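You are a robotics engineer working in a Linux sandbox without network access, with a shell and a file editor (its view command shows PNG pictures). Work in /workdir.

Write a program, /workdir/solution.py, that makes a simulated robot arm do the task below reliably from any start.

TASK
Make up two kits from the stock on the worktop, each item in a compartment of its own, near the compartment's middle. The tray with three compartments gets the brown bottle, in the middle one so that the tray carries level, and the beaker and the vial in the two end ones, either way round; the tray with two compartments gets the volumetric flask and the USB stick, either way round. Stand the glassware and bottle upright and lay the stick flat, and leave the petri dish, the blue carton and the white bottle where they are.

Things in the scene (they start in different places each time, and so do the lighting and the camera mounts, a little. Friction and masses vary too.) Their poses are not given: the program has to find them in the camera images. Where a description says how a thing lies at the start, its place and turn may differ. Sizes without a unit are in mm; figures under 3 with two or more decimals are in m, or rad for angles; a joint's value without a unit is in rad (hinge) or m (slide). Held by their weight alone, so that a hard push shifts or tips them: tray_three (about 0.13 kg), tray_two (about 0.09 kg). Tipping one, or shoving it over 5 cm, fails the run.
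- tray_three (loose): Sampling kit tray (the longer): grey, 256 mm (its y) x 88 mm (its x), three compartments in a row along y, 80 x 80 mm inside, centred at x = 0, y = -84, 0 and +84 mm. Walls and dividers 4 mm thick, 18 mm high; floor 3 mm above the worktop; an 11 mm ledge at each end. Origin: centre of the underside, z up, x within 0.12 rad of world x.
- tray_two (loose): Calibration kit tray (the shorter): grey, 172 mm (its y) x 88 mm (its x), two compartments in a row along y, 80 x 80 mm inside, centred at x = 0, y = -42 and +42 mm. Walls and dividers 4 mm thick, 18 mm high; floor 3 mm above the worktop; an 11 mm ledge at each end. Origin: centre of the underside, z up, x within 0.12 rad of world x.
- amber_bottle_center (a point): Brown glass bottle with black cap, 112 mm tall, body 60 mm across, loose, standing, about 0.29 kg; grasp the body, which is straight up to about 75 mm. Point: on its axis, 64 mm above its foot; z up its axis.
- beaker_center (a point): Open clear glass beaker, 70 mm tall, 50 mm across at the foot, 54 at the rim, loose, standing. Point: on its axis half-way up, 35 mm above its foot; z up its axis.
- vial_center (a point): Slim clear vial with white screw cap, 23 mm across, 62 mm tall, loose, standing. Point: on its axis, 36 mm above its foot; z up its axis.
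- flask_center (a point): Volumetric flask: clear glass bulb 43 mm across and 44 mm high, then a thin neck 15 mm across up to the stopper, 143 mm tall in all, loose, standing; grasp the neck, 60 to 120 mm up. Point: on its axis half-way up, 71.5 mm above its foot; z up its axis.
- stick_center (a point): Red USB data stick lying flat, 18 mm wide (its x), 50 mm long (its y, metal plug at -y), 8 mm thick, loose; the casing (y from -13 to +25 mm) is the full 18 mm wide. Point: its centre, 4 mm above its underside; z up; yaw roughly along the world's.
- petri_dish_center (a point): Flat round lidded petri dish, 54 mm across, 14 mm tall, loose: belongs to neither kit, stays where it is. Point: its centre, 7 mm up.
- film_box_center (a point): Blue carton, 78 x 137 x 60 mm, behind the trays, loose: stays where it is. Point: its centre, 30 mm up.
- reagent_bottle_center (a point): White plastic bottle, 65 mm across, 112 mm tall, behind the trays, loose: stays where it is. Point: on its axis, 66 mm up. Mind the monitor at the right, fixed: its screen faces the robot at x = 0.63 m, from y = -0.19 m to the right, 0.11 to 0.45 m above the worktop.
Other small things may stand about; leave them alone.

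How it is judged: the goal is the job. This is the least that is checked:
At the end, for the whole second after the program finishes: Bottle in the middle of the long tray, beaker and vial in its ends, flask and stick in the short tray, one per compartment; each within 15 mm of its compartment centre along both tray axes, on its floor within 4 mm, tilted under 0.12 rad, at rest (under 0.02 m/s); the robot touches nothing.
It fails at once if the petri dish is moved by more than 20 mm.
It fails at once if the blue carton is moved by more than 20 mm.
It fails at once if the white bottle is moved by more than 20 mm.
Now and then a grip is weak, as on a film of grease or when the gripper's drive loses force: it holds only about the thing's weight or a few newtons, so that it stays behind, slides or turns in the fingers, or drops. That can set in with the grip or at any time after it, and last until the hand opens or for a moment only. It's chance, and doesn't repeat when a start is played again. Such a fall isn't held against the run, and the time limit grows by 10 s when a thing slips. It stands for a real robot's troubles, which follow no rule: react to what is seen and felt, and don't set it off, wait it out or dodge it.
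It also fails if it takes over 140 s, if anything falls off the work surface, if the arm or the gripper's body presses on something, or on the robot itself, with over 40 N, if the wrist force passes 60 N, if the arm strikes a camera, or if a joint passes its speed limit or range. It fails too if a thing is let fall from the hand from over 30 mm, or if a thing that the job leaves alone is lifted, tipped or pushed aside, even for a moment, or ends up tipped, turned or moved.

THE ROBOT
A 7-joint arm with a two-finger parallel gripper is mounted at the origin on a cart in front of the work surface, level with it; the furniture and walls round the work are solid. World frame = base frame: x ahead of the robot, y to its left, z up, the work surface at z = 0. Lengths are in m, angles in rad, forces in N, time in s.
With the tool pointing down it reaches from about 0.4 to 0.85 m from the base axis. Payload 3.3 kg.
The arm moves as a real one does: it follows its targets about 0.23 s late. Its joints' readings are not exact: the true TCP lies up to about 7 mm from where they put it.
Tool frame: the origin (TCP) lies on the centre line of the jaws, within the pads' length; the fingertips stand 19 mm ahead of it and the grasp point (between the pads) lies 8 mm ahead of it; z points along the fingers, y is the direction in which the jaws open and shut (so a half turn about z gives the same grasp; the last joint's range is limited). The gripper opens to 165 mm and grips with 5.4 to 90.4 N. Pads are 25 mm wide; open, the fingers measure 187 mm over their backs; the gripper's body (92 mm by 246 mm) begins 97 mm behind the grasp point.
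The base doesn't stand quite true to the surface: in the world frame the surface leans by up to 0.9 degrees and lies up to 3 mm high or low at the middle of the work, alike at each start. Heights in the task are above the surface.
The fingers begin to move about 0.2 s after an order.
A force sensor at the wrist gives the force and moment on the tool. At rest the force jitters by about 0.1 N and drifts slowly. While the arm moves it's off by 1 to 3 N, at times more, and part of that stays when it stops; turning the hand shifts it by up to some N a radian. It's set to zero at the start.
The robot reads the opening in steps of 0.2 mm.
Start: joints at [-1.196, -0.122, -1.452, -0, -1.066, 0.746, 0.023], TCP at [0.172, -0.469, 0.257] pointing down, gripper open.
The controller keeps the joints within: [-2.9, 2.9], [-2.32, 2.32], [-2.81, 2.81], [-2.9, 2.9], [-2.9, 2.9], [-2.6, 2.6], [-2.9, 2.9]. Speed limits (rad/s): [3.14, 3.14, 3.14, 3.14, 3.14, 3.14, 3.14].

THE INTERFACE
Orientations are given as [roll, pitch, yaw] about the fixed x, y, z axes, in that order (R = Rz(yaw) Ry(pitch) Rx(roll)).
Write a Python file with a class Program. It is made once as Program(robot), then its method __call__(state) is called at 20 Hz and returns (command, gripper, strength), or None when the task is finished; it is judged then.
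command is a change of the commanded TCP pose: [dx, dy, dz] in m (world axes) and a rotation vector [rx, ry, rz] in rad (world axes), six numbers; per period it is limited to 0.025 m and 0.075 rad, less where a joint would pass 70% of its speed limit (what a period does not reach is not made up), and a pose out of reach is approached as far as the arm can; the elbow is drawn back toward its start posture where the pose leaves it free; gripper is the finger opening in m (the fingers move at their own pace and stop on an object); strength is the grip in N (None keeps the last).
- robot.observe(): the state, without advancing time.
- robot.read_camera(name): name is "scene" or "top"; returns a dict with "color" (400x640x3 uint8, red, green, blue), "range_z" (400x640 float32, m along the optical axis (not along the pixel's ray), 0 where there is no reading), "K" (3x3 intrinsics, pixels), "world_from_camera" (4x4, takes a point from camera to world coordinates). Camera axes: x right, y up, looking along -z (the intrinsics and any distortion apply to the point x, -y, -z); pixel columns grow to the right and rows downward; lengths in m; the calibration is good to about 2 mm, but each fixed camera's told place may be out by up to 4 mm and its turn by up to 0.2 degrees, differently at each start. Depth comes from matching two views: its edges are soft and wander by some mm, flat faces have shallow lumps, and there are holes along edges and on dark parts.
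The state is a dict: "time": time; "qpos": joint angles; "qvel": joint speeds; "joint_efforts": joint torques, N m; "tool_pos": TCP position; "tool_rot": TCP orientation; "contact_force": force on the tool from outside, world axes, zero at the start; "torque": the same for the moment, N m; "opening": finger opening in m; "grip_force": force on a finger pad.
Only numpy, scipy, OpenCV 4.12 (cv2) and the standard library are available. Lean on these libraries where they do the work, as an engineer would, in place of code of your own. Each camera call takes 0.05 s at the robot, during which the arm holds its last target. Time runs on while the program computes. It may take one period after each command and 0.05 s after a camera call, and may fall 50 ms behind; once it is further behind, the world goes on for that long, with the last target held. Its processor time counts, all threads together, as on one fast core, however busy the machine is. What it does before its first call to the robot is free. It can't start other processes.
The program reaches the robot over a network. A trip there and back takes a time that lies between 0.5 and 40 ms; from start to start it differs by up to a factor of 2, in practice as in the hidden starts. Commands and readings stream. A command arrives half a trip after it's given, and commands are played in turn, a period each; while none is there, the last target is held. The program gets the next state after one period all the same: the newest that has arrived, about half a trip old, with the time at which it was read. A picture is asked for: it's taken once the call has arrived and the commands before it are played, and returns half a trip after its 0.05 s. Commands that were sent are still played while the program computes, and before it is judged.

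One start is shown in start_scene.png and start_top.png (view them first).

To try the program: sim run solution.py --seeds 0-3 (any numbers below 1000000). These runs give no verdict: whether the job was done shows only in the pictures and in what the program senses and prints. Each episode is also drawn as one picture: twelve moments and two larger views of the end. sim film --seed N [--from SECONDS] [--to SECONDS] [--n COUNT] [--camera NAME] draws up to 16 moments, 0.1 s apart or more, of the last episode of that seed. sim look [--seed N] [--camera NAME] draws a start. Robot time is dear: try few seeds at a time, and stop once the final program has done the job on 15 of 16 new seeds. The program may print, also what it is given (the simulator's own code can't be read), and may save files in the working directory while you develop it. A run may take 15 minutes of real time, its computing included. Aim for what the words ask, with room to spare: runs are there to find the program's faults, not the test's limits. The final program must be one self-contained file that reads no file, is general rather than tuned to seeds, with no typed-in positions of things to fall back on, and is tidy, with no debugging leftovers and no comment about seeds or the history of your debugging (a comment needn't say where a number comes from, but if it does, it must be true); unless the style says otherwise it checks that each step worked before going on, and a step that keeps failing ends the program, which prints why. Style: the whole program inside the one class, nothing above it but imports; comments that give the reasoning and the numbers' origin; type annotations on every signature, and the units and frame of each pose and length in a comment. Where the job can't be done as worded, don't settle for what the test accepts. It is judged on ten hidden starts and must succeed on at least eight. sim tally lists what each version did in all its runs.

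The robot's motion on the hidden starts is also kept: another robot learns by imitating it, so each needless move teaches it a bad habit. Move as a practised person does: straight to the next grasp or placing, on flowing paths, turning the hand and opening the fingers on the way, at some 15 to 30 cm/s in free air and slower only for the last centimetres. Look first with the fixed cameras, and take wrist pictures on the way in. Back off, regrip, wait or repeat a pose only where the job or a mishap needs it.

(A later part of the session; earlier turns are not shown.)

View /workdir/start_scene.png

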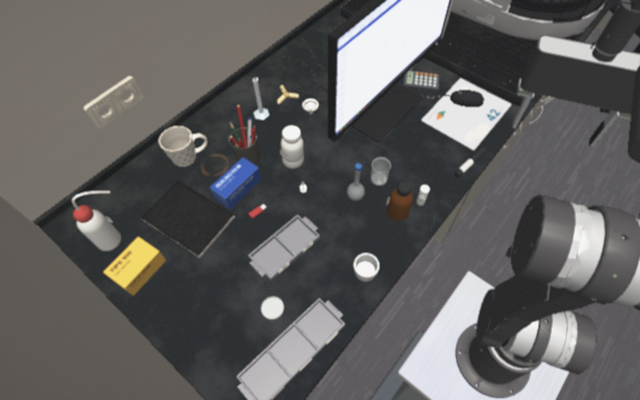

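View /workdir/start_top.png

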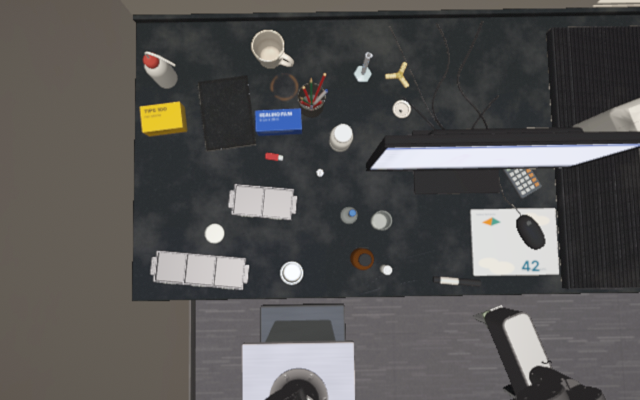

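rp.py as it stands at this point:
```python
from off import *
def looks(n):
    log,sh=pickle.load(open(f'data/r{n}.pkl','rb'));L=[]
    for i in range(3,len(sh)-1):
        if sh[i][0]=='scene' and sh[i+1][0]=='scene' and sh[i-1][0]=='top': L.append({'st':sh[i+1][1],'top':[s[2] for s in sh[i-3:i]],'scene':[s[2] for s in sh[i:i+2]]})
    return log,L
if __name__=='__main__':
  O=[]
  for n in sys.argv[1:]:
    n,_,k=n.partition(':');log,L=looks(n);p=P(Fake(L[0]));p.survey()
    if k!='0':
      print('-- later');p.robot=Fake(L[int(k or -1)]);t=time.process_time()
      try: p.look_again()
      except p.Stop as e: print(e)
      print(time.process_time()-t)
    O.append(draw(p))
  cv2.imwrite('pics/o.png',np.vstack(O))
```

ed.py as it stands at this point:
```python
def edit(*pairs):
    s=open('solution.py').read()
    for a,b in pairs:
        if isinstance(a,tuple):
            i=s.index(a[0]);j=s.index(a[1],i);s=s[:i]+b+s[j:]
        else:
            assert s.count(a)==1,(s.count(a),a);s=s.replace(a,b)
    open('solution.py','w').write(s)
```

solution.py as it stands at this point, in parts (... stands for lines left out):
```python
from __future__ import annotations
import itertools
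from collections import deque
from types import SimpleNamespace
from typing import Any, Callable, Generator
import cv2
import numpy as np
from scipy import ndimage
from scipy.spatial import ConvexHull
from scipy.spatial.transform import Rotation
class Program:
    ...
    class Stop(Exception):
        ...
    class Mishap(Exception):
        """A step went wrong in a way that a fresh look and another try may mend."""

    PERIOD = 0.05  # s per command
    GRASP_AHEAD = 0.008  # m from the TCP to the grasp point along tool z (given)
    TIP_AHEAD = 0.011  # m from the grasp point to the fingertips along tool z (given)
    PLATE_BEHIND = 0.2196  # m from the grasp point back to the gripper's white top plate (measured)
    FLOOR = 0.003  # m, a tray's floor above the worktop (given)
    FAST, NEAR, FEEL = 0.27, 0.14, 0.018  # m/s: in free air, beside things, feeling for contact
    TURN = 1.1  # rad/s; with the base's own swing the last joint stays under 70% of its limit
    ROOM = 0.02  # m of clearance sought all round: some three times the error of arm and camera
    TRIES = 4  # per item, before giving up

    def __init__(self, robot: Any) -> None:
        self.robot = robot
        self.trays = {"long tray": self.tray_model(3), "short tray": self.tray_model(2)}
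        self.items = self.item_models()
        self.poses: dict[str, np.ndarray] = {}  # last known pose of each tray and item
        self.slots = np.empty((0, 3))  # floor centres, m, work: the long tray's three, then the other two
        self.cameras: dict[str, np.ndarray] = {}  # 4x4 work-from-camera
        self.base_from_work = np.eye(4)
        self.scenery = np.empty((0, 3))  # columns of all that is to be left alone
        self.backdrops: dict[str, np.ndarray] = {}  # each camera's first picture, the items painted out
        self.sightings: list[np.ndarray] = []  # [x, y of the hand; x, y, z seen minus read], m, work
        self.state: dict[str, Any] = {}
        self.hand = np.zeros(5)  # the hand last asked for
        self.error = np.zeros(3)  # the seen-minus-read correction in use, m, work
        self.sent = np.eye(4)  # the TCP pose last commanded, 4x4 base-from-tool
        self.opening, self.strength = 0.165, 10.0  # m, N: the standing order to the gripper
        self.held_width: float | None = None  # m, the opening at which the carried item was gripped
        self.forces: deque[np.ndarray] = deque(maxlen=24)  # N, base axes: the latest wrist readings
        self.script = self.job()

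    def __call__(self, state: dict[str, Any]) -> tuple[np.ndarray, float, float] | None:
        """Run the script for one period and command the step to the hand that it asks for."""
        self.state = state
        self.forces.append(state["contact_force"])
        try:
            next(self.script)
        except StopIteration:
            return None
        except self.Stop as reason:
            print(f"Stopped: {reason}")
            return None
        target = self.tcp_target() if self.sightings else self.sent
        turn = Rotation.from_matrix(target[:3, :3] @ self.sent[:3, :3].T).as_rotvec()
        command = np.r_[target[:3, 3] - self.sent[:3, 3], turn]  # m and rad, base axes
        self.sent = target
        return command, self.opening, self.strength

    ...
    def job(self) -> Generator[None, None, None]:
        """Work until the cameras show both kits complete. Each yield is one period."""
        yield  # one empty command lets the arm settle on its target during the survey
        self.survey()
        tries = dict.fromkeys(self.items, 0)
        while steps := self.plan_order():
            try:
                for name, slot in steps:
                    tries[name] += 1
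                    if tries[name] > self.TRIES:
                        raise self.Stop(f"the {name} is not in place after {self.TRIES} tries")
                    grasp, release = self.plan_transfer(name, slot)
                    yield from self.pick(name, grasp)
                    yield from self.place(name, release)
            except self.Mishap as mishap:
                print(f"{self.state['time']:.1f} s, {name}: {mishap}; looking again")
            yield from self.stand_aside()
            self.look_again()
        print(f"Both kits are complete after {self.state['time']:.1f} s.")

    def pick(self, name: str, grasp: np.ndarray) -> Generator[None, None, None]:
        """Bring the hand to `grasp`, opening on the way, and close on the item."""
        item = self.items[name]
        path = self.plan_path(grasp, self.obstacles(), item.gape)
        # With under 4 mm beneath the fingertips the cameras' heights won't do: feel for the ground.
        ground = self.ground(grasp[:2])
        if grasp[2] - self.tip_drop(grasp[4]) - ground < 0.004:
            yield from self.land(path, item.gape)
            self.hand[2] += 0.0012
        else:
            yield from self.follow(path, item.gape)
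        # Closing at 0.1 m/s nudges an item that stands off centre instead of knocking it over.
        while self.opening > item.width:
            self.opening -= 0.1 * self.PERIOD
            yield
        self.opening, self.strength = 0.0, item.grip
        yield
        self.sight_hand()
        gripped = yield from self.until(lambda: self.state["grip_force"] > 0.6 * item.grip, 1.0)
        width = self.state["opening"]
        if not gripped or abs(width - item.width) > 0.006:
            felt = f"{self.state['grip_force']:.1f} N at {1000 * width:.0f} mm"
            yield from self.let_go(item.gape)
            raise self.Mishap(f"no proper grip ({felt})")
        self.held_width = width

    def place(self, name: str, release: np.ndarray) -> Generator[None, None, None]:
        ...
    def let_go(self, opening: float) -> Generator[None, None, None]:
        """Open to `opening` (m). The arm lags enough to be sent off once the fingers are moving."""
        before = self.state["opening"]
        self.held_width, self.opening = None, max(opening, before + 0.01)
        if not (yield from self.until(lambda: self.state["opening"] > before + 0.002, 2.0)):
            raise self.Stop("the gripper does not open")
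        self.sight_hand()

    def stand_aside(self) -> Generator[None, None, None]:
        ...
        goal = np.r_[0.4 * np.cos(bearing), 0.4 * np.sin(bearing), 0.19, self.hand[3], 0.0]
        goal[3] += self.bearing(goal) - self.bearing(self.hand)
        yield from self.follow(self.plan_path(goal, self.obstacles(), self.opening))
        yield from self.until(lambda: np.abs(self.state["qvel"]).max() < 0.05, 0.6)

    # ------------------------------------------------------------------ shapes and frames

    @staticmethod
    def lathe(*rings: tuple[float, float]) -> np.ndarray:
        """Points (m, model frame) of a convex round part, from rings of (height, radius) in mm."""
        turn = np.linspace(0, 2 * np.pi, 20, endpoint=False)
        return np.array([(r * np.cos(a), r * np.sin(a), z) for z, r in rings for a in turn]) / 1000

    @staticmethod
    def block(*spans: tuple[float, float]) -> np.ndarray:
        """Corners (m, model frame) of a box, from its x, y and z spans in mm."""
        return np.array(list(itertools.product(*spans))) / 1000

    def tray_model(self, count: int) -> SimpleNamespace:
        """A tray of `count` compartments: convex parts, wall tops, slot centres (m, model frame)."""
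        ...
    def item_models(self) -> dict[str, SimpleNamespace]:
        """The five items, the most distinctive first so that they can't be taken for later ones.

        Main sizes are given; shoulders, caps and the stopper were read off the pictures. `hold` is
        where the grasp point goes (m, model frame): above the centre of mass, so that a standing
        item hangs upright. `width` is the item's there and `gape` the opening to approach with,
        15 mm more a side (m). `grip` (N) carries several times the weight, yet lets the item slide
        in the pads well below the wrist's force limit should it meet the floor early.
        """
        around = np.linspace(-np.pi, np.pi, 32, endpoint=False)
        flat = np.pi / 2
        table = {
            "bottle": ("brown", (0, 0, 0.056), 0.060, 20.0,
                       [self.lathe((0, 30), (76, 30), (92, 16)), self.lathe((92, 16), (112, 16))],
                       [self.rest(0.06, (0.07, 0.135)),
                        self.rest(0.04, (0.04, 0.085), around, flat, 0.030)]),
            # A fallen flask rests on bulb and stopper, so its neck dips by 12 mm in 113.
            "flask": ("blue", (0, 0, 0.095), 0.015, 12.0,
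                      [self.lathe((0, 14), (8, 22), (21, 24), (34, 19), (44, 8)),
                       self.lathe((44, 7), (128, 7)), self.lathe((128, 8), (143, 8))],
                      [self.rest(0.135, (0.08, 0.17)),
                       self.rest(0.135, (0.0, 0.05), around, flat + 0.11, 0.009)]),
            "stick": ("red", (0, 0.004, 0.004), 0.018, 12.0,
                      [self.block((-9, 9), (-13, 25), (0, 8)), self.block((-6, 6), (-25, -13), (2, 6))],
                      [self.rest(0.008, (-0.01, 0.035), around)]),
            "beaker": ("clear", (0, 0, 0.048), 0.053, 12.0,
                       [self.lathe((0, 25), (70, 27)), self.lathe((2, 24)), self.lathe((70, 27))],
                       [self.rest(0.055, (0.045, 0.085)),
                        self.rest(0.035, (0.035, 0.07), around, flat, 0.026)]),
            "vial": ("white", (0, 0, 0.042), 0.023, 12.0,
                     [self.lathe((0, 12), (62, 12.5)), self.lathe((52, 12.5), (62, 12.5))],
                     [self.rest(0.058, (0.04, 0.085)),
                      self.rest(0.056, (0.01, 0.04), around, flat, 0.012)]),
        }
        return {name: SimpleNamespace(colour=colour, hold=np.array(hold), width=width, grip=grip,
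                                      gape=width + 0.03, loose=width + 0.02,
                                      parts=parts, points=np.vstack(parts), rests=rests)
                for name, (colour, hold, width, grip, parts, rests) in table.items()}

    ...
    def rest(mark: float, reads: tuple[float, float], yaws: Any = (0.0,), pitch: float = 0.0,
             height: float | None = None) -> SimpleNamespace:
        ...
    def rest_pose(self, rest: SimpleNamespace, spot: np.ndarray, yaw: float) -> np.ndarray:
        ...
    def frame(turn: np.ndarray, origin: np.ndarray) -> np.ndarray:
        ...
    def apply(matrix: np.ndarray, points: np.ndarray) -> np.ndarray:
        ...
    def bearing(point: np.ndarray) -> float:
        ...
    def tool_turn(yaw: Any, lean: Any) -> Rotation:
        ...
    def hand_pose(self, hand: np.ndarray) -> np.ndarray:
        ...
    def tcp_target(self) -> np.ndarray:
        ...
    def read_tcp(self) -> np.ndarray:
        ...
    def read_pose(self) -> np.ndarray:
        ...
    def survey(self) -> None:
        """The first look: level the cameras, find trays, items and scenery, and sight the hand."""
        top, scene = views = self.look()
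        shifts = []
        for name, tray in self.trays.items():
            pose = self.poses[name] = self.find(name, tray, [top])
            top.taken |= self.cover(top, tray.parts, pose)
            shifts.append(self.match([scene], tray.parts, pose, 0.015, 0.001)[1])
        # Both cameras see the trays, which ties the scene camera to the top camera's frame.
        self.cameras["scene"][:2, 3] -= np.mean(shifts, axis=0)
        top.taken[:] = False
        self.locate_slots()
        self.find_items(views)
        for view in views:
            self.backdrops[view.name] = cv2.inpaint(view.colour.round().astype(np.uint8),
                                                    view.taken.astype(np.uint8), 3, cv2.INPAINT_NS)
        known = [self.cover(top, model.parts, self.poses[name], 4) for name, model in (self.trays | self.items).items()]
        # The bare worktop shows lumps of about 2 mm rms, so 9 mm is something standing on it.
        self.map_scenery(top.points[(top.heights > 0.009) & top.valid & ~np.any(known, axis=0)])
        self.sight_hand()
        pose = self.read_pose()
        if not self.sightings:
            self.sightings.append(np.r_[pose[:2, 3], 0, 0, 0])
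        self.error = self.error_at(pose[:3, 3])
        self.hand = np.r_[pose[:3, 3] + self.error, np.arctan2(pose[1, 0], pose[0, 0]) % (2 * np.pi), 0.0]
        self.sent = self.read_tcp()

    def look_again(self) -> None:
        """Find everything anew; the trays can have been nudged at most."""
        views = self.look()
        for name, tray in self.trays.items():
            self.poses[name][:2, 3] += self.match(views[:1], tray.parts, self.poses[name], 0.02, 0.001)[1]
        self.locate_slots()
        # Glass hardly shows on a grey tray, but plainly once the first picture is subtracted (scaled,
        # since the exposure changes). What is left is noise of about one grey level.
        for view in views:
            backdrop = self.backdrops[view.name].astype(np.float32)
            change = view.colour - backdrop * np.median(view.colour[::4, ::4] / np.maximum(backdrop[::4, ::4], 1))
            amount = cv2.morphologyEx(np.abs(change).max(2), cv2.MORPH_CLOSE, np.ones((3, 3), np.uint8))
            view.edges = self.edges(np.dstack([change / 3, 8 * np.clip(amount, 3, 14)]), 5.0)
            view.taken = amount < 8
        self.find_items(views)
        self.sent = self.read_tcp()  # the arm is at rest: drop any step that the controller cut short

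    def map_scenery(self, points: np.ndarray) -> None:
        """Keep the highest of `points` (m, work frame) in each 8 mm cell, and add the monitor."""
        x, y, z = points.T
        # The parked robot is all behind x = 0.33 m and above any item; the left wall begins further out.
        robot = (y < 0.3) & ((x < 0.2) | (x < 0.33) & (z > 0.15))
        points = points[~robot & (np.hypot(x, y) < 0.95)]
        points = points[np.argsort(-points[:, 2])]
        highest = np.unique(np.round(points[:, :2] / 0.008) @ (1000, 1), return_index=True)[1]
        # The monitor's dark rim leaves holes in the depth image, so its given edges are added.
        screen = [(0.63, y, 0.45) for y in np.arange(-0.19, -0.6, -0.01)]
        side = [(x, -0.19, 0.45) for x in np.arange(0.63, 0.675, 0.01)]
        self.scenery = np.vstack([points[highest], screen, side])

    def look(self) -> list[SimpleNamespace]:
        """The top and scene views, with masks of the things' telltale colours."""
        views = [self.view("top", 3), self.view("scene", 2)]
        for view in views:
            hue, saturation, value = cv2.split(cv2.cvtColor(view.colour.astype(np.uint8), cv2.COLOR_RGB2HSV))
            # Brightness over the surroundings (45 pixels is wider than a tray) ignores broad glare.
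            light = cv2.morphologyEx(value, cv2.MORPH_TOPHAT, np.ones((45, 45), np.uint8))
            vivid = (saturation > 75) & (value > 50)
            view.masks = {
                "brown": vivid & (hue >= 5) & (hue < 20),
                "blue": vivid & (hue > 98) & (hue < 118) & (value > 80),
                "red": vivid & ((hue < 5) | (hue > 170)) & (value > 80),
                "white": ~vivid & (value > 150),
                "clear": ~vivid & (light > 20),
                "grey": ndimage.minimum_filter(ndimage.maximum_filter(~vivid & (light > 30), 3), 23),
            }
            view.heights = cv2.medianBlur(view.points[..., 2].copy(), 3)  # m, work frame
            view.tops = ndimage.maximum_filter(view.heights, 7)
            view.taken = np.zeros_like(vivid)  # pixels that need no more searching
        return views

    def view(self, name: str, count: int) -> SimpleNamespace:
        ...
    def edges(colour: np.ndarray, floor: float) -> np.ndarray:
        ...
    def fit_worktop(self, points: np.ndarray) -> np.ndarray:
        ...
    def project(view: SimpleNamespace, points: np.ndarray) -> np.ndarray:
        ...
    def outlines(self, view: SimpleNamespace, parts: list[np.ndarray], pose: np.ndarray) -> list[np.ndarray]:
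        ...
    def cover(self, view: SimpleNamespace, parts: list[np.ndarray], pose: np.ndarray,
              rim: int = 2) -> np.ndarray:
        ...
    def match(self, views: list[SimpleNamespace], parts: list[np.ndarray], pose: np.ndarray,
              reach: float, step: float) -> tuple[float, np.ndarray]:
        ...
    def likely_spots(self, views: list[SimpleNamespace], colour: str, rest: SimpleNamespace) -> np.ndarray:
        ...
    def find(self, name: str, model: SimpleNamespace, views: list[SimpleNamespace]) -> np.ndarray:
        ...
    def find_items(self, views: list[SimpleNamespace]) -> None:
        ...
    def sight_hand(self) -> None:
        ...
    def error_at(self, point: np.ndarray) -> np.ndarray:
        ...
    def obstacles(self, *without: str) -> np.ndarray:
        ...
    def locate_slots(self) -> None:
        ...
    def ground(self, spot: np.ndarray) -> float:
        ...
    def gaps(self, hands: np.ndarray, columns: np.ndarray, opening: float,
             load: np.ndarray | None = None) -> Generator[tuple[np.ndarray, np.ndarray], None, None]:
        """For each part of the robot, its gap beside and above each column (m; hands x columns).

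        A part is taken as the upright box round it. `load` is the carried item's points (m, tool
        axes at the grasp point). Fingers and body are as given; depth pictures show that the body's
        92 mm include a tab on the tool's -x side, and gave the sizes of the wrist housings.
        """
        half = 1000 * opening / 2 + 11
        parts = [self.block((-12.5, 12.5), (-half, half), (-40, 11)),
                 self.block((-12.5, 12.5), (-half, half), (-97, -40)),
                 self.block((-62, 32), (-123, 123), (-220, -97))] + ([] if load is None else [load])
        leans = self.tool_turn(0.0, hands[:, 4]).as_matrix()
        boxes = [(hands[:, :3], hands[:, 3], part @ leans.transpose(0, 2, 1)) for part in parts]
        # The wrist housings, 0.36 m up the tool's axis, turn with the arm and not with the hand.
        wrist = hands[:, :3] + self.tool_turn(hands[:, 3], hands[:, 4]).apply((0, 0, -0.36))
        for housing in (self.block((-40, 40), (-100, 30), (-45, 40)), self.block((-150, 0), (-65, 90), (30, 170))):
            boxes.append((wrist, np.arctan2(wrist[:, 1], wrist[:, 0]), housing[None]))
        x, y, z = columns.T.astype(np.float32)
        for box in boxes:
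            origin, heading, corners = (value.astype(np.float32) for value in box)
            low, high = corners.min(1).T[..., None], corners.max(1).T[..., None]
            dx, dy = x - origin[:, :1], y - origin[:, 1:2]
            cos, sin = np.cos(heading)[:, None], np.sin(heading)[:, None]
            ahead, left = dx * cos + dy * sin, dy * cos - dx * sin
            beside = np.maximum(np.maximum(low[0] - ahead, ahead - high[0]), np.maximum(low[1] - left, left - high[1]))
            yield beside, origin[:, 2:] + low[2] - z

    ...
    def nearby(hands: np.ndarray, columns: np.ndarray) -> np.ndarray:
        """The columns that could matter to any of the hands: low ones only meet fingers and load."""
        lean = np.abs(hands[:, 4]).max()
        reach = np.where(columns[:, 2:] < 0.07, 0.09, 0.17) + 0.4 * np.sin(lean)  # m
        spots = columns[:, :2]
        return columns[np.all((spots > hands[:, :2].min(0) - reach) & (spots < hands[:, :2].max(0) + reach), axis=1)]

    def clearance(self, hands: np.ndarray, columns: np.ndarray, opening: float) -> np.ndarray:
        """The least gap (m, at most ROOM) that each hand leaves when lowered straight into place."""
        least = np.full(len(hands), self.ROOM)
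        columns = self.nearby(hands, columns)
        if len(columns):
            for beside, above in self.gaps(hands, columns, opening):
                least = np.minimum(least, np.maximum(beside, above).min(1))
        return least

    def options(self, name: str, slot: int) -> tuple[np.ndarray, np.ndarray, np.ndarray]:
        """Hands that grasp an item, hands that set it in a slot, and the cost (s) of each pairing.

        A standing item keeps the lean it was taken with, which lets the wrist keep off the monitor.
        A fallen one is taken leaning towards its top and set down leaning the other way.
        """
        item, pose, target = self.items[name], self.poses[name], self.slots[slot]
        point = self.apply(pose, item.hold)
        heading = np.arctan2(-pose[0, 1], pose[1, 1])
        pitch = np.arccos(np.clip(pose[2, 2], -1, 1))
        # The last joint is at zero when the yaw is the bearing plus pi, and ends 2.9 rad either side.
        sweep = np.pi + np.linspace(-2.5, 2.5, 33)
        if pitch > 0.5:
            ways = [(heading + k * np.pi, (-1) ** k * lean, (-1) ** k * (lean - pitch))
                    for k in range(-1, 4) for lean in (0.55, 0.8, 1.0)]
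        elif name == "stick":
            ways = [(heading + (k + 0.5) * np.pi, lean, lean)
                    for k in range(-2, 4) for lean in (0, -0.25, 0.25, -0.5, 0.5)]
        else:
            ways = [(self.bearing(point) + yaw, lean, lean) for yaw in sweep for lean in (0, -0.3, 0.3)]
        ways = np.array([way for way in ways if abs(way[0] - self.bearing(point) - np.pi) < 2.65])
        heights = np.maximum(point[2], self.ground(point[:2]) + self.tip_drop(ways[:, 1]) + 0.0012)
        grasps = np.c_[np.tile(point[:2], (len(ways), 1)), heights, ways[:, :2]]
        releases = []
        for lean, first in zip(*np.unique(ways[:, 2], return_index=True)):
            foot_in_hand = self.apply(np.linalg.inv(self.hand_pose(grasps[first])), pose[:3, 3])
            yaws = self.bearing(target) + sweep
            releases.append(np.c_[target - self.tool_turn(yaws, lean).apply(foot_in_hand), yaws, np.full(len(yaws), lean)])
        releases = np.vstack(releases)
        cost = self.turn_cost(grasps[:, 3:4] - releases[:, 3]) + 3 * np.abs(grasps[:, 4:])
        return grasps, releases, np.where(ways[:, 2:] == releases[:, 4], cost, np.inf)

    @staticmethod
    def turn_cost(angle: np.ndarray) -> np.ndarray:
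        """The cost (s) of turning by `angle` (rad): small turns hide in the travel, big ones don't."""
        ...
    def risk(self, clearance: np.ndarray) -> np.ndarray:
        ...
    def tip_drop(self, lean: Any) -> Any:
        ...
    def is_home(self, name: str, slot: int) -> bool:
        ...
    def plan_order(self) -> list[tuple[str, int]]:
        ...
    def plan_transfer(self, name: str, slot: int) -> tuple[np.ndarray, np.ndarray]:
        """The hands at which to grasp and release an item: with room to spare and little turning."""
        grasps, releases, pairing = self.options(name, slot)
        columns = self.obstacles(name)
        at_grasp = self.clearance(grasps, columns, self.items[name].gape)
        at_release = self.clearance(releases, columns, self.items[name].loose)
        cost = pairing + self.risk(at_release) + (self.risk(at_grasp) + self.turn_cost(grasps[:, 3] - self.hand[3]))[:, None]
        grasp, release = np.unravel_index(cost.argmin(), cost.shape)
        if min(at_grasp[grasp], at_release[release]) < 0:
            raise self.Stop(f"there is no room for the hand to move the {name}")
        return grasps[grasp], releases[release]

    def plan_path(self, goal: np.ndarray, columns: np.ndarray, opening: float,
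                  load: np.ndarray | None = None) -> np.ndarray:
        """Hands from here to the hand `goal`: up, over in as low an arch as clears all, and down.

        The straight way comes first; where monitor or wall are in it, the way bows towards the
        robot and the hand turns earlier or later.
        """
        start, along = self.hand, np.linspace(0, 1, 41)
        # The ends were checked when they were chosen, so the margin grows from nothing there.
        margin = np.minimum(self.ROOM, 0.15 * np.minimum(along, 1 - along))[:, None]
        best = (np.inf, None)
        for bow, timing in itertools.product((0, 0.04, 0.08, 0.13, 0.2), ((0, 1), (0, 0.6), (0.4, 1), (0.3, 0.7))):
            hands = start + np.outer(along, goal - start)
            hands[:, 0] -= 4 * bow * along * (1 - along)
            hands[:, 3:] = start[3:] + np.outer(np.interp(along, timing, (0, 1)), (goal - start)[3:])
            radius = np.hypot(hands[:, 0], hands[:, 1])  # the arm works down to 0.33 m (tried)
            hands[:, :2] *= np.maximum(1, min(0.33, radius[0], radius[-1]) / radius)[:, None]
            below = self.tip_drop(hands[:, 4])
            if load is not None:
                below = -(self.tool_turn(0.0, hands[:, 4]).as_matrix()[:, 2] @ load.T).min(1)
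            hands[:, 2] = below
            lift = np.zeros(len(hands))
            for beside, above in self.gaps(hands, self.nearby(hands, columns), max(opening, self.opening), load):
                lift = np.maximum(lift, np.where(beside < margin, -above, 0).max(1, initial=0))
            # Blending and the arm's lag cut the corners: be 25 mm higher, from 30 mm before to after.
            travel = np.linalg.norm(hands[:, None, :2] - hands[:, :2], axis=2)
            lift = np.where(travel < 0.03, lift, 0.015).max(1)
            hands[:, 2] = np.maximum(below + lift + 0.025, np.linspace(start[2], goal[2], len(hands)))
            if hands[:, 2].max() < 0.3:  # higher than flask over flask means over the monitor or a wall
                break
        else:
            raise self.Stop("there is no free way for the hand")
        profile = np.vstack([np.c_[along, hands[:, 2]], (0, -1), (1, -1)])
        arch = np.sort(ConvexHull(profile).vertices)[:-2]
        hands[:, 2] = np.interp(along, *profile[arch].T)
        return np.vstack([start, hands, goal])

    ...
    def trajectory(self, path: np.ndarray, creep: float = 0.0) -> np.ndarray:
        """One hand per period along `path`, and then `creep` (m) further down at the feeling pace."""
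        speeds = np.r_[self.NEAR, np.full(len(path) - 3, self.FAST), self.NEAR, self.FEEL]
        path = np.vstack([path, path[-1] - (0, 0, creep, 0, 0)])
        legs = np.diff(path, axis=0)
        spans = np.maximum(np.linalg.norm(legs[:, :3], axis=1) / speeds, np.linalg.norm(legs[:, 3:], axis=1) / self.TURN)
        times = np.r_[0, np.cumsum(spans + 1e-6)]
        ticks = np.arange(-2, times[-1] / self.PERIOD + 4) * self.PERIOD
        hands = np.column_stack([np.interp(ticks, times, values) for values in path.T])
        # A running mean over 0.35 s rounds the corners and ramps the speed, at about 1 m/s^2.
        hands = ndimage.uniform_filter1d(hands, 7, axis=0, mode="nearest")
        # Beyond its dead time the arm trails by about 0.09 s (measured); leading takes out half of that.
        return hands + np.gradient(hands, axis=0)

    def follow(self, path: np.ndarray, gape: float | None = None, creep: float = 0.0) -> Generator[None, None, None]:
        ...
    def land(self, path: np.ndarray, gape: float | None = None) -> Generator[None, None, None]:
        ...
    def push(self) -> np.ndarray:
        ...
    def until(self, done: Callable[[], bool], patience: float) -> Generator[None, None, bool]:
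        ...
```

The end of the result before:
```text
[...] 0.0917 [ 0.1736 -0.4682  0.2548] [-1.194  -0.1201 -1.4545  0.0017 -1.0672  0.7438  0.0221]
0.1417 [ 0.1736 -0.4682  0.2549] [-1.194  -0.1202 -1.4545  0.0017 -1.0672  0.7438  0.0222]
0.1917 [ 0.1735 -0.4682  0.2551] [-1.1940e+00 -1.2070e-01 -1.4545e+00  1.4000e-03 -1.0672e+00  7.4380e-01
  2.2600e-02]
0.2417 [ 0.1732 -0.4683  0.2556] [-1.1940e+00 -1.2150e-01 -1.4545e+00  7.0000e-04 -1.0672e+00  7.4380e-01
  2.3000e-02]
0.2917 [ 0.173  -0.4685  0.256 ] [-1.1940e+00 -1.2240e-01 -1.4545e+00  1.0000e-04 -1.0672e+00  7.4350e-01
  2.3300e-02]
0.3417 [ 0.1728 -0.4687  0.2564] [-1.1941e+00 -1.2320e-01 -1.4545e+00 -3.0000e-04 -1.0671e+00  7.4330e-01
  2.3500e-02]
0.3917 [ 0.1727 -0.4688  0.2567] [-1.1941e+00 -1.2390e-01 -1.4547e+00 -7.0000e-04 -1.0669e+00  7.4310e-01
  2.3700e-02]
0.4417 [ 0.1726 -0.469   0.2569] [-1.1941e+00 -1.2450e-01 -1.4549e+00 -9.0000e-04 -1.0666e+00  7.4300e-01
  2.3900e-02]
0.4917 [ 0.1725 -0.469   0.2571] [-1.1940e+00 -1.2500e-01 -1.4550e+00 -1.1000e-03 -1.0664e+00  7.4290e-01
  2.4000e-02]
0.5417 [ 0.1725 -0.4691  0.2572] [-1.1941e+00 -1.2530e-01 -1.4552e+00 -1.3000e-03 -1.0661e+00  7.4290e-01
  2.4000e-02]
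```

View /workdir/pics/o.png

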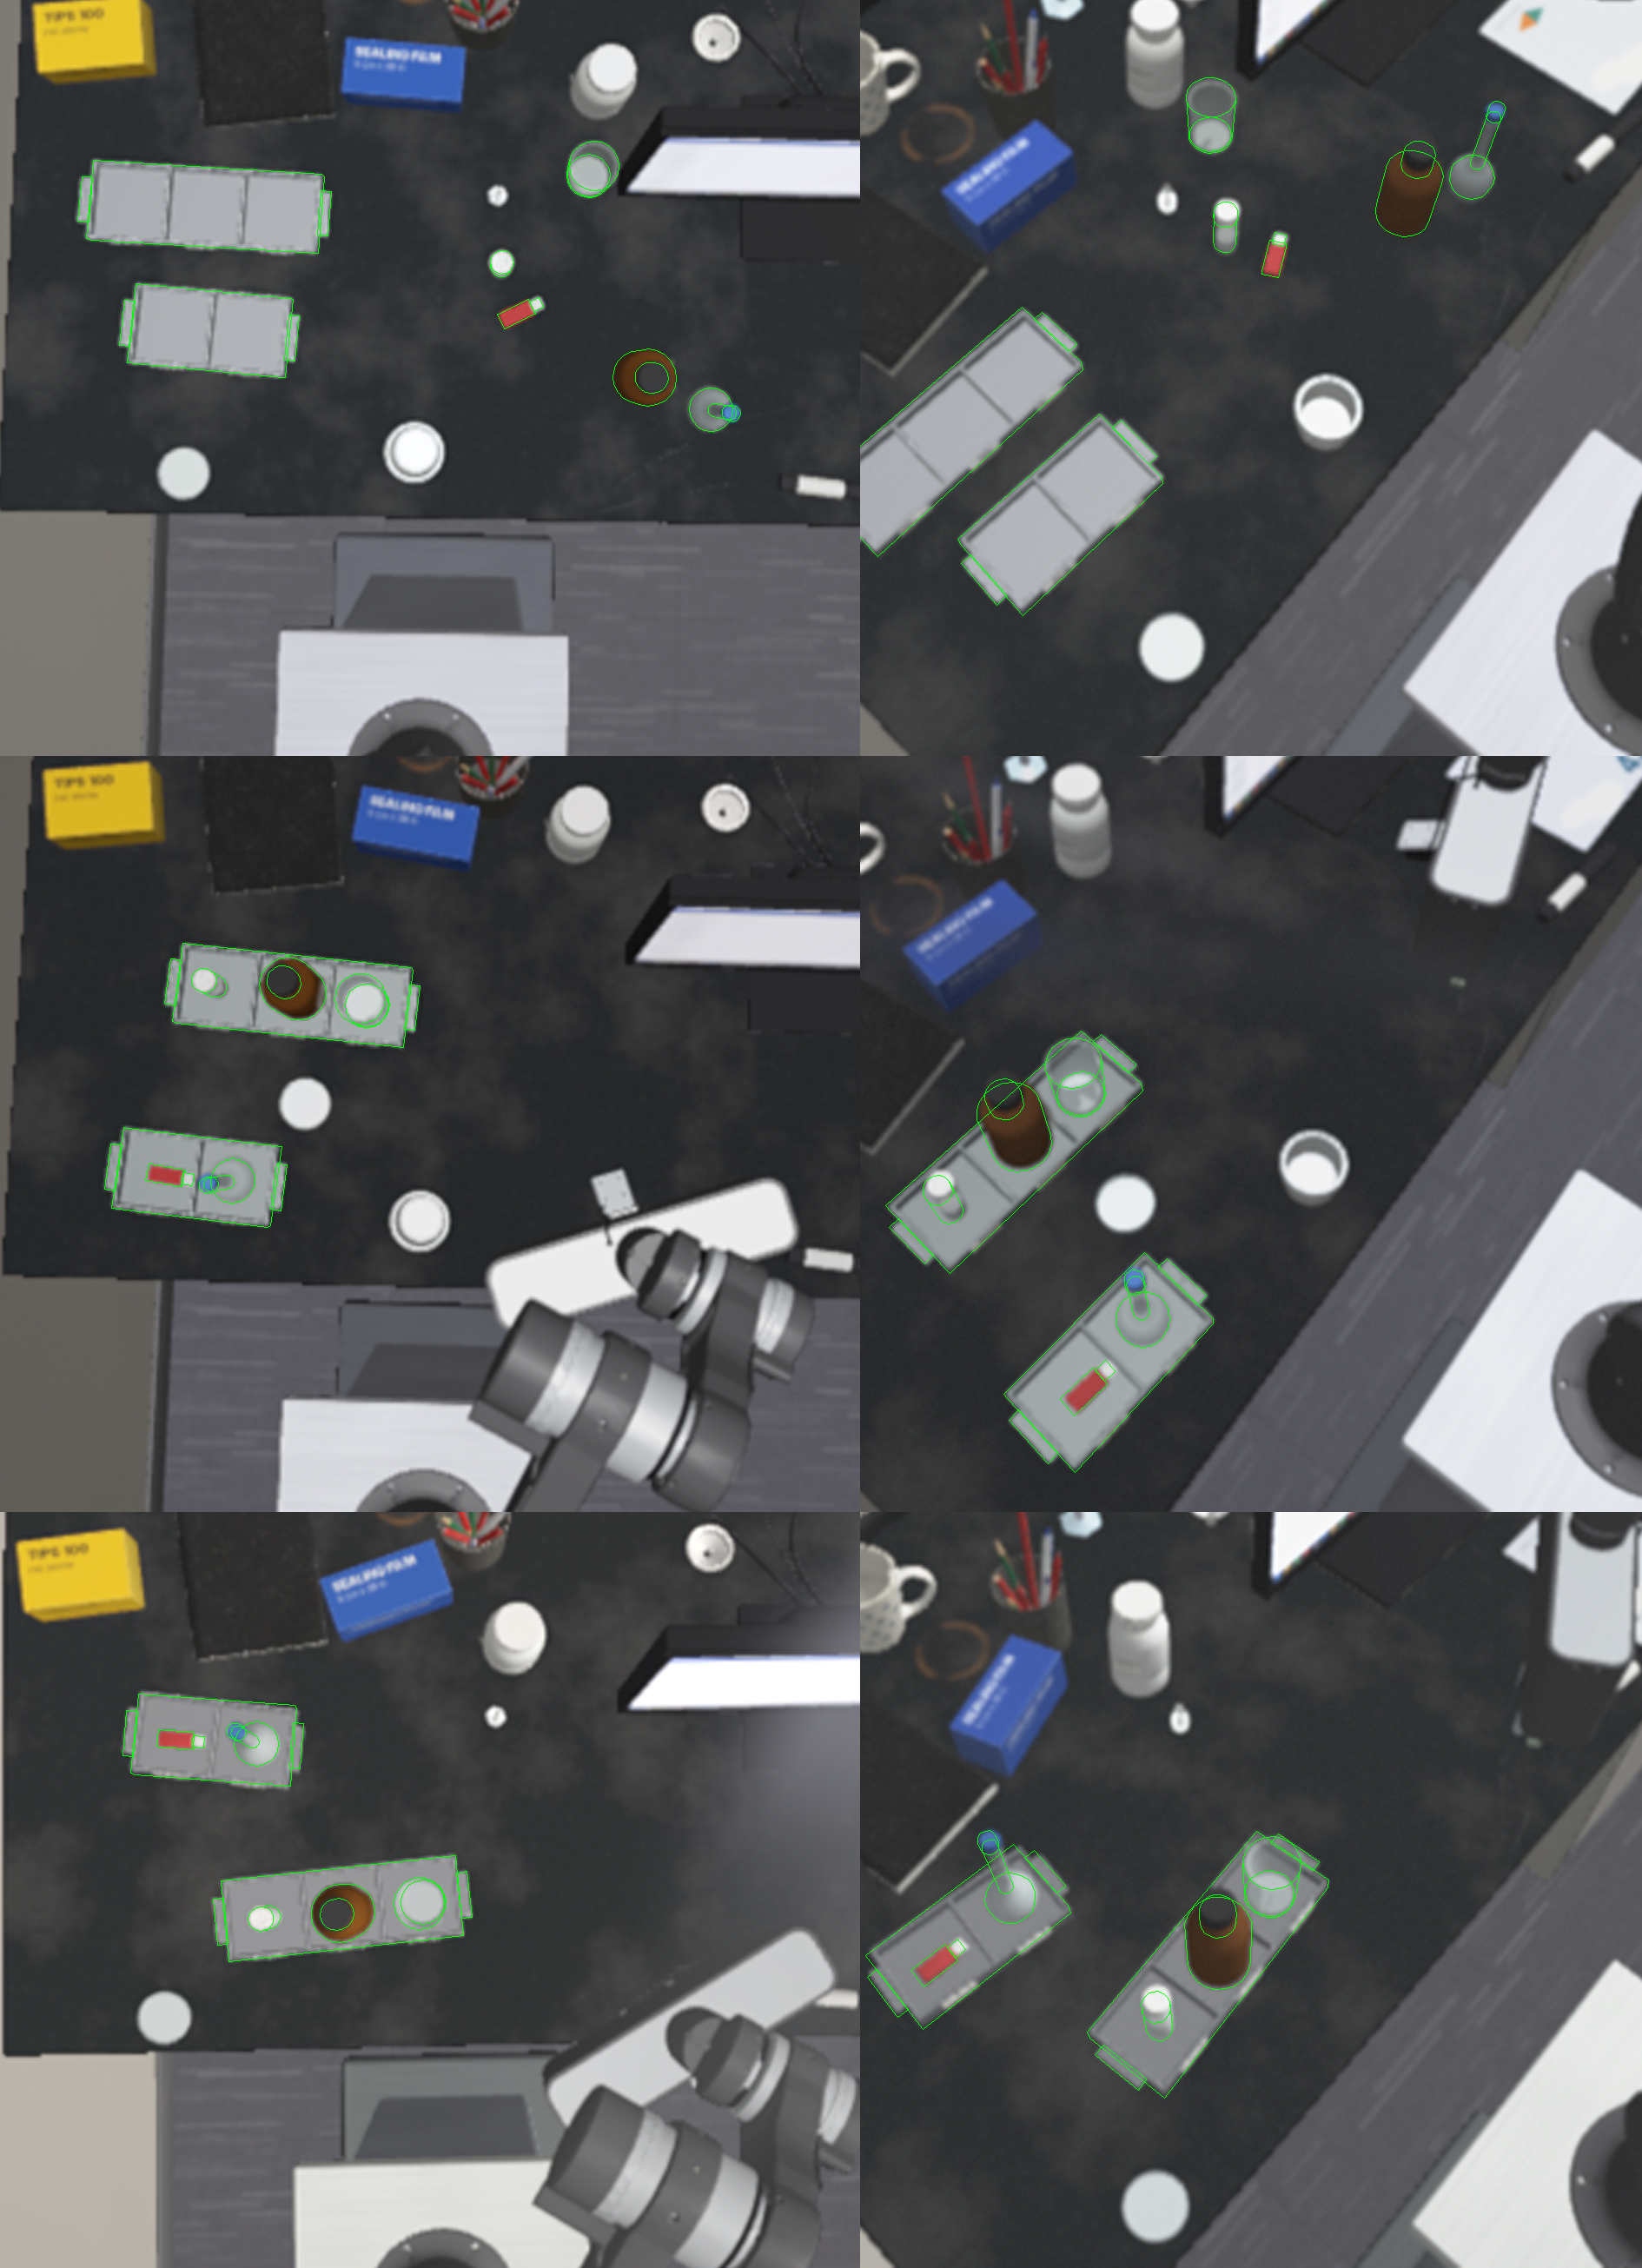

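```bash
cd /workdir; python3 - <<'E'
from rp import *
for n in (96723,80223,7868,69308,52754):
    _,L=looks(n);p=Program(Fake(L[0]));p.survey()
    for v in p.look():
        k=np.ones((3,3),'u1');z=v.points[...,2].copy();P=v.points[v.valid&(cv2.dilate(z,k)-cv2.erode(z,k)<.04)]-[*p.error[:2],0];x,y,z=P.T
        f=(x>.58)&(x<.7)&(y<-.22)&(y>-.4)&(z>.14)&(z<.4);s=(x>.635)&(x<.67)&(y<-.16)&(y>-.21)&(z>.15)&(z<.42);t=(z>.43)&(y<-.2)&(y>-.25)&(x>.55)&(x<.75)
        print(v.name,np.median(x[f]).round(4),np.median(y[s]).round(4) if s.any() else 0,np.percentile(x[t],[1,99]) if t.any() else 0,end=' | ')
    print()
E
python3 - <<'E'
from ed import edit
edit(
("        yield  # one empty command lets the arm settle on its target during the survey\n",""),
("        target = self.tcp_target() if self.sightings else self.sent\n","        target = self.tcp_target()\n"),
("        self.forces.append(state[\"contact_force\"])\n","""        self.forces.append(state["contact_force"])
        if len(self.forces) == 1:
            # On its first real command the arm settles by 3 mm. A token step has that happen during
            # the survey, after which the reported pose is the commanded one.
            return np.r_[0, 0, 1e-4, 0, 0, 0], self.opening, self.strength
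"""),
("0.2196","0.218"),("0.060, 20.0","0.060, 16.0"),
("0.27, 0.14, 0.018  # m/s: in free air, beside things, feeling for contact","0.27, 0.1, 0.018  # m/s: in free air, on the last centimetres, feeling for contact"),
("    TRIES = 4","    EAVES = 0.11  # m, the monitor's underside above the worktop (given)\n    TRIES = 4"),
("        self.backdrops: dict","        self.monitor = np.empty((0, 3))  # those of them that outline the monitor\n        self.backdrops: dict"),
(("        known = [self.cover","        self.sight_hand()\n        pose"),""),
("        self.sent = self.read_tcp()\n\n    def look_again","""        self.sent = self.read_tcp()
        self.map_scenery(top)

    def look_again"""),
(("    def map_scenery","    def look(self"),'''    def map_scenery(self, top: SimpleNamespace) -> None:
        """Make columns, one per 8 mm cell, of whatever else the top camera sees standing about."""
        known = [self.cover(top, model.parts, self.poses[name], 4)
                 for name, model in (self.trays | self.items).items()]
        # The bare worktop shows lumps of about 2 mm rms, so 9 mm is something standing on it.
        points = top.points[(top.heights > 0.009) & top.valid & ~np.any(known, axis=0)]
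        x, y, z = points.T
        robot = (y < 0.3) & ((x < 0.2) | (x < 0.33) & (z > 0.15))  # its base, and the arm at its start
        # The monitor's dark rim is all holes and smears in the depth image, so its given edges stand
        # in for it. They are in the base frame, which the hand's sighting ties to the work frame.
        monitor = (x > 0.6) & (y < -0.17) & (z > np.where(x < 0.69, 0.08, 0.15))
        screen = [(0.625, y, 0.45) for y in np.arange(-0.19, -0.6, -0.01)]
        side = [(x, -0.19, 0.45) for x in np.arange(0.635, 0.68, 0.01)]
        self.monitor = np.vstack([screen, side]) + np.r_[self.error[:2], 0]
        points = points[~robot & ~monitor & (np.hypot(x, y) < 0.95)]
        points = points[np.argsort(-points[:, 2])]
        highest = np.unique(np.round(points[:, :2] / 0.008) @ (1000, 1), return_index=True)[1]
        self.scenery = np.vstack([points[highest], self.monitor])

'''),
("""             load: np.ndarray | None = None) -> Generator[tuple[np.ndarray, np.ndarray], None, None]:
        \"\"\"For each part of the robot, its gap beside and above each column (m; hands x columns).
""","""             load: np.ndarray | None = None) -> Generator[tuple[np.ndarray, ...], None, None]:
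        \"\"\"For each part of the robot: its gaps beside and above each column, and its top (m, work).
"""),
("            yield beside, origin[:, 2:] + low[2] - z\n","            yield beside, origin[:, 2:] + low[2] - z, origin[:, 2:] + high[2]\n"),
(("    def clearance(","    def options("),'''    def by_monitor(self, point: np.ndarray) -> bool:
        """Whether fingers round a point (m, work frame) could be under the monitor's edge."""
        return bool(np.linalg.norm(self.monitor[:, :2] - point[:2], axis=1).min() < 0.06)

    def doorways(self, hands: np.ndarray) -> np.ndarray:
        """Where to come down for hands at one spot: right there, or by the monitor 60 mm aside.

        From there a leaning hand slides in along its pads, nearly level, and out the same way.
        """
        doors = hands.copy()
        if self.by_monitor(hands[0]):
            side = np.sign(hands[:, 4:].round(1))
            doors[:, :2] += 0.06 * side * np.c_[np.cos(hands[:, 3]), np.sin(hands[:, 3])]
            doors[:, 2:3] += 0.018 * np.abs(side)
        return doors

    def clearance(self, hands: np.ndarray, columns: np.ndarray, opening: float) -> np.ndarray:
        """The least gap (m, at most ROOM) that each hand leaves as it comes down and into place."""
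        least = np.full(len(hands), self.ROOM)
        doors, columns = self.doorways(hands), self.nearby(hands, columns)
        if len(columns):
            for beside, above, _ in self.gaps(doors, columns, opening):
                least = np.minimum(least, np.maximum(beside, above).min(1))
        if len(columns) and np.any(doors != hands):
            underside = np.where(columns[:, 2] > 0.3, self.EAVES, 0)
            for beside, above, top in self.gaps(hands, columns, opening):
                least = np.minimum(least, np.max([beside, above, underside - top], axis=0).min(1))
        return least

    def wrists(self, hands: np.ndarray) -> np.ndarray:
        """The wrist's centre (m, work frame) for each hand: 0.36 m up the tool's axis (measured)."""
        return hands[:, :3] + self.tool_turn(hands[:, 3], hands[:, 4]).apply((0, 0, -0.36))

    def reachable(self, hands: np.ndarray) -> np.ndarray:
        """Which hands keep the wrist in the arm's range and the last joint off its stops.

        That joint is at zero when the yaw is the wrist's bearing plus pi, and ends 2.9 rad either side.
        """
        x, y, _ = self.wrists(hands).T
        radius, twist = np.hypot(x, y), np.abs(hands[:, 3] - np.arctan2(y, x) - np.pi)
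        return (radius > 0.27) & (radius < 0.82) & (twist < 2.65 - 0.4 * np.abs(hands[:, 4]))

'''),
("        # The wrist housings, 0.36 m up the tool's axis, turn with the arm and not with the hand.\n        wrist = hands[:, :3] + self.tool_turn(hands[:, 3], hands[:, 4]).apply((0, 0, -0.36))\n",
"        wrist = self.wrists(hands)  # its housings turn with the arm and not with the hand\n"),
(("        # The last joint is at zero when the yaw is the bearing","    @staticmethod\n    def turn_cost"),'''        sweep = np.pi + np.linspace(-2.5, 2.5, 33)
        leans = (0, -0.3, 0.3, -0.55, 0.55, -0.8, 0.8)
        # Each way is a yaw and lean to grasp with and the lean to release with (rad).
        if pitch > 0.5:
            ways = [(heading + k * np.pi, (-1) ** k * lean, (-1) ** k * (lean - pitch))
                    for k in range(-1, 4) for lean in (0.3, 0.55, 0.8, 1.0)]
        elif name == "stick":
            ways = [(heading + (k + 0.5) * np.pi, lean, lean) for k in range(-2, 4) for lean in leans]
        else:
            ways = [(self.bearing(point) + yaw, lean, lean)
                    for yaw in sweep for lean in (leans if self.by_monitor(point) else leans[:3])]
        ways = np.array(ways)
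        heights = np.maximum(point[2], self.ground(point[:2]) + self.tip_drop(ways[:, 1]) + 0.0012)
        grasps = np.c_[np.tile(point[:2], (len(ways), 1)), heights, ways[:, :2]]
        # Grasps that hold the item alike (its foot in the tool's axes, m) share their releases.
        feet = self.tool_turn(ways[:, 0], ways[:, 1]).apply(pose[:3, 3] - grasps[:, :3], inverse=True)
        holds, kinds = np.unique(np.c_[feet, ways[:, 2]].round(4), axis=0, return_inverse=True)
        kind, yaws = np.repeat(np.arange(len(holds)), len(sweep)), np.tile(self.bearing(target) + sweep, len(holds))
        releases = np.c_[target - self.tool_turn(yaws, holds[kind, 3]).apply(holds[kind, :3]), yaws, holds[kind, 3]]
        usable = (kinds.reshape(-1, 1) == kind) & self.reachable(grasps)[:, None] & self.reachable(releases)
        cost = self.turn_cost(grasps[:, 3:4] - releases[:, 3]) + 5 * (grasps[:, 4:] ** 2 + releases[:, 4] ** 2)
        return grasps, releases, np.where(usable, cost, np.inf)

'''),
("        if min(at_grasp[grasp], at_release[release]) < 0:","        if np.isinf(cost.min()) or min(at_grasp[grasp], at_release[release]) < 0:"),
("    def plan_path(self, goal:","    def plan_path(self, end:"),("to the hand `goal`: up","to the hand `end`: up"),
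("        start, along = self.hand, np.linspace(0, 1, 41)\n","        start, goal = (self.doorways(hand[None])[0] for hand in (self.hand, end))\n        along = np.linspace(0, 1, 41)\n"),
("            for beside, above in self.gaps(hands, self.nearby","            for beside, above, _ in self.gaps(hands, self.nearby"),
("        return np.vstack([start, hands, goal])\n","""        unseat = self.hand + (0, 0, 0.008 * np.any(start != self.hand), 0, 0)  # so as not to drag a load
        return np.vstack([self.hand, unseat, np.linspace(start, hands[0], 8), hands,
                          np.linspace(hands[-1], goal, 8), end])
"""),
("        speeds = np.r_[self.NEAR, np.full(len(path) - 3, self.FAST), self.NEAR, self.FEEL]\n",
"""        gone = np.r_[0, np.linalg.norm(np.diff(path[:, :3], axis=0), axis=1).cumsum()]  # m
        to_an_end = np.minimum(2 * gone[:-1], gone[-1] - gone[1:])  # leaving needs less care than arriving
        speeds = np.r_[np.interp(to_an_end, (0.015, 0.08), (self.NEAR, self.FAST)), self.FEEL]
"""),
)
E
cat > pl.py <<'E'
from rp import *
for n in sys.argv[1:]:
    _,L=looks(n);p=Program(Fake(L[0]));p.survey();t=time.process_time();o=p.plan_order();print(n,time.process_time()-t)
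    for n,sl in o:
        t=time.process_time();g,r=p.plan_transfer(n,sl);it=p.items[n]
        c=p.clearance(g[None],p.obstacles(n),it.gape),p.clearance(r[None],p.obstacles(n),it.loose)
        a=p.plan_path(g,p.obstacles(),it.gape);p.hand=g;p.opening=0;ih=np.linalg.inv(p.hand_pose(g))@p.poses[n]
        b=p.plan_path(r,p.obstacles(n),it.width,p.apply(ih,it.points));p.hand=r;p.poses[n]=p.hand_pose(r)@ih;p.opening=it.loose
        print('  ',n,g,r,*c,a[:,2].max().round(3),b[:,2].max().round(3),round(time.process_time()-t,3))
E
python3 pl.py 52754 7868 69308
```

```text
top 0.6317 -0.1954 [0.6302 0.6482] | scene 0.631 -0.1938 [0.6264 0.6495] | 
top 0.631 0 [0.6289 0.6479] | scene 0.6301 -0.1946 [0.6262 0.6439] | 
top 0.6308 -0.1949 [0.6282 0.6496] | scene 0.629 -0.1973 [0.6263 0.6493] | 
top 0.6316 -0.1914 [0.6285 0.6489] | scene 0.6286 -0.1946 [0.6271 0.6497] | 
top 0.632 -0.1922 [0.6312 0.6532] | scene 0.6299 -0.1935 [0.6277 0.6484] | 
52754 0.4306192499999999
   flask [ 0.4065 -0.312   0.095   1.862   0.    ] [0.4786 0.2031 0.098  1.8242 0.    ] [0.02] [0.02] 0.251 0.232 0.012
   vial [ 0.5615 -0.077   0.042   1.7553  0.    ] [0.6231 0.3394 0.045  1.7654 0.    ] [0.02] [0.016] 0.182 0.085 0.013
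   beaker [ 0.667  -0.174   0.048   4.7614 -0.55  ] [ 0.6168  0.1715  0.051   4.3504 -0.55  ] [0.0087] [0.0171] 0.102 0.091 0.056
   stick [ 0.5087 -0.0969  0.0122  5.1787  0.    ] [0.4848 0.2909 0.0152 4.6138 0.    ] [0.02] [0.0114] 0.117 0.183 0.05
   bottle [ 0.4405 -0.235   0.056   4.6828  0.    ] [0.62   0.2555 0.059  4.6262 0.    ] [0.02] [0.02] 0.182 0.154 0.012
7868 0.4173739300000001
   bottle [ 0.4575 -0.362   0.056   2.0035  0.    ] [0.596  0.1665 0.059  2.0078 0.    ] [0.02] [0.02] 0.247 0.143 0.028
   beaker [ 0.568  -0.2675  0.048   3.1702  0.3   ] [0.5892 0.0828 0.051  4.0624 0.3   ] [0.0199] [0.0188] 0.152 0.135 0.062
   vial [ 0.541  -0.04    0.042   4.0053  0.    ] [0.6028 0.2502 0.045  4.0038 0.    ] [0.02] [0.016] 0.112 0.182 0.013
   flask [ 0.6995 -0.1055  0.095   3.9294 -0.3   ] [ 0.3881  0.2227  0.098   3.975  -0.3   ] [0.02] [0.02] 0.182 0.193 0.015
   stick [ 0.4238 -0.1422  0.0122  5.0069  0.    ] [0.3965 0.3103 0.0152 4.5813 0.    ] [0.02] [0.0113] 0.185 0.183 0.026
69308 0.4582316190000002
   flask [ 0.4025 -0.4045  0.095   1.885   0.    ] [0.6091 0.1922 0.098  1.8847 0.    ] [0.02] [0.02] 0.248 0.232 0.022
   vial [ 0.6135 -0.1465  0.042   2.5947  0.55  ] [0.4212 0.1792 0.045  2.6063 0.55  ] [0.0181] [0.0111] 0.183 0.085 0.057
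   beaker [ 0.45   -0.193   0.048   2.1114  0.    ] [0.4358 0.0118 0.051  2.075  0.    ] [0.02] [0.02] 0.108 0.091 0.011
   bottle [ 0.44   -0.281   0.056   2.1045  0.    ] [0.4285 0.0955 0.059  2.1109 0.    ] [0.02] [0.02] 0.148 0.154 0.009
   stick [ 0.5359 -0.1626  0.0154  2.1108  0.3   ] [0.6171 0.2798 0.0184 1.5308 0.3   ] [0.02] [0.0098] 0.152 0.186 0.042
```

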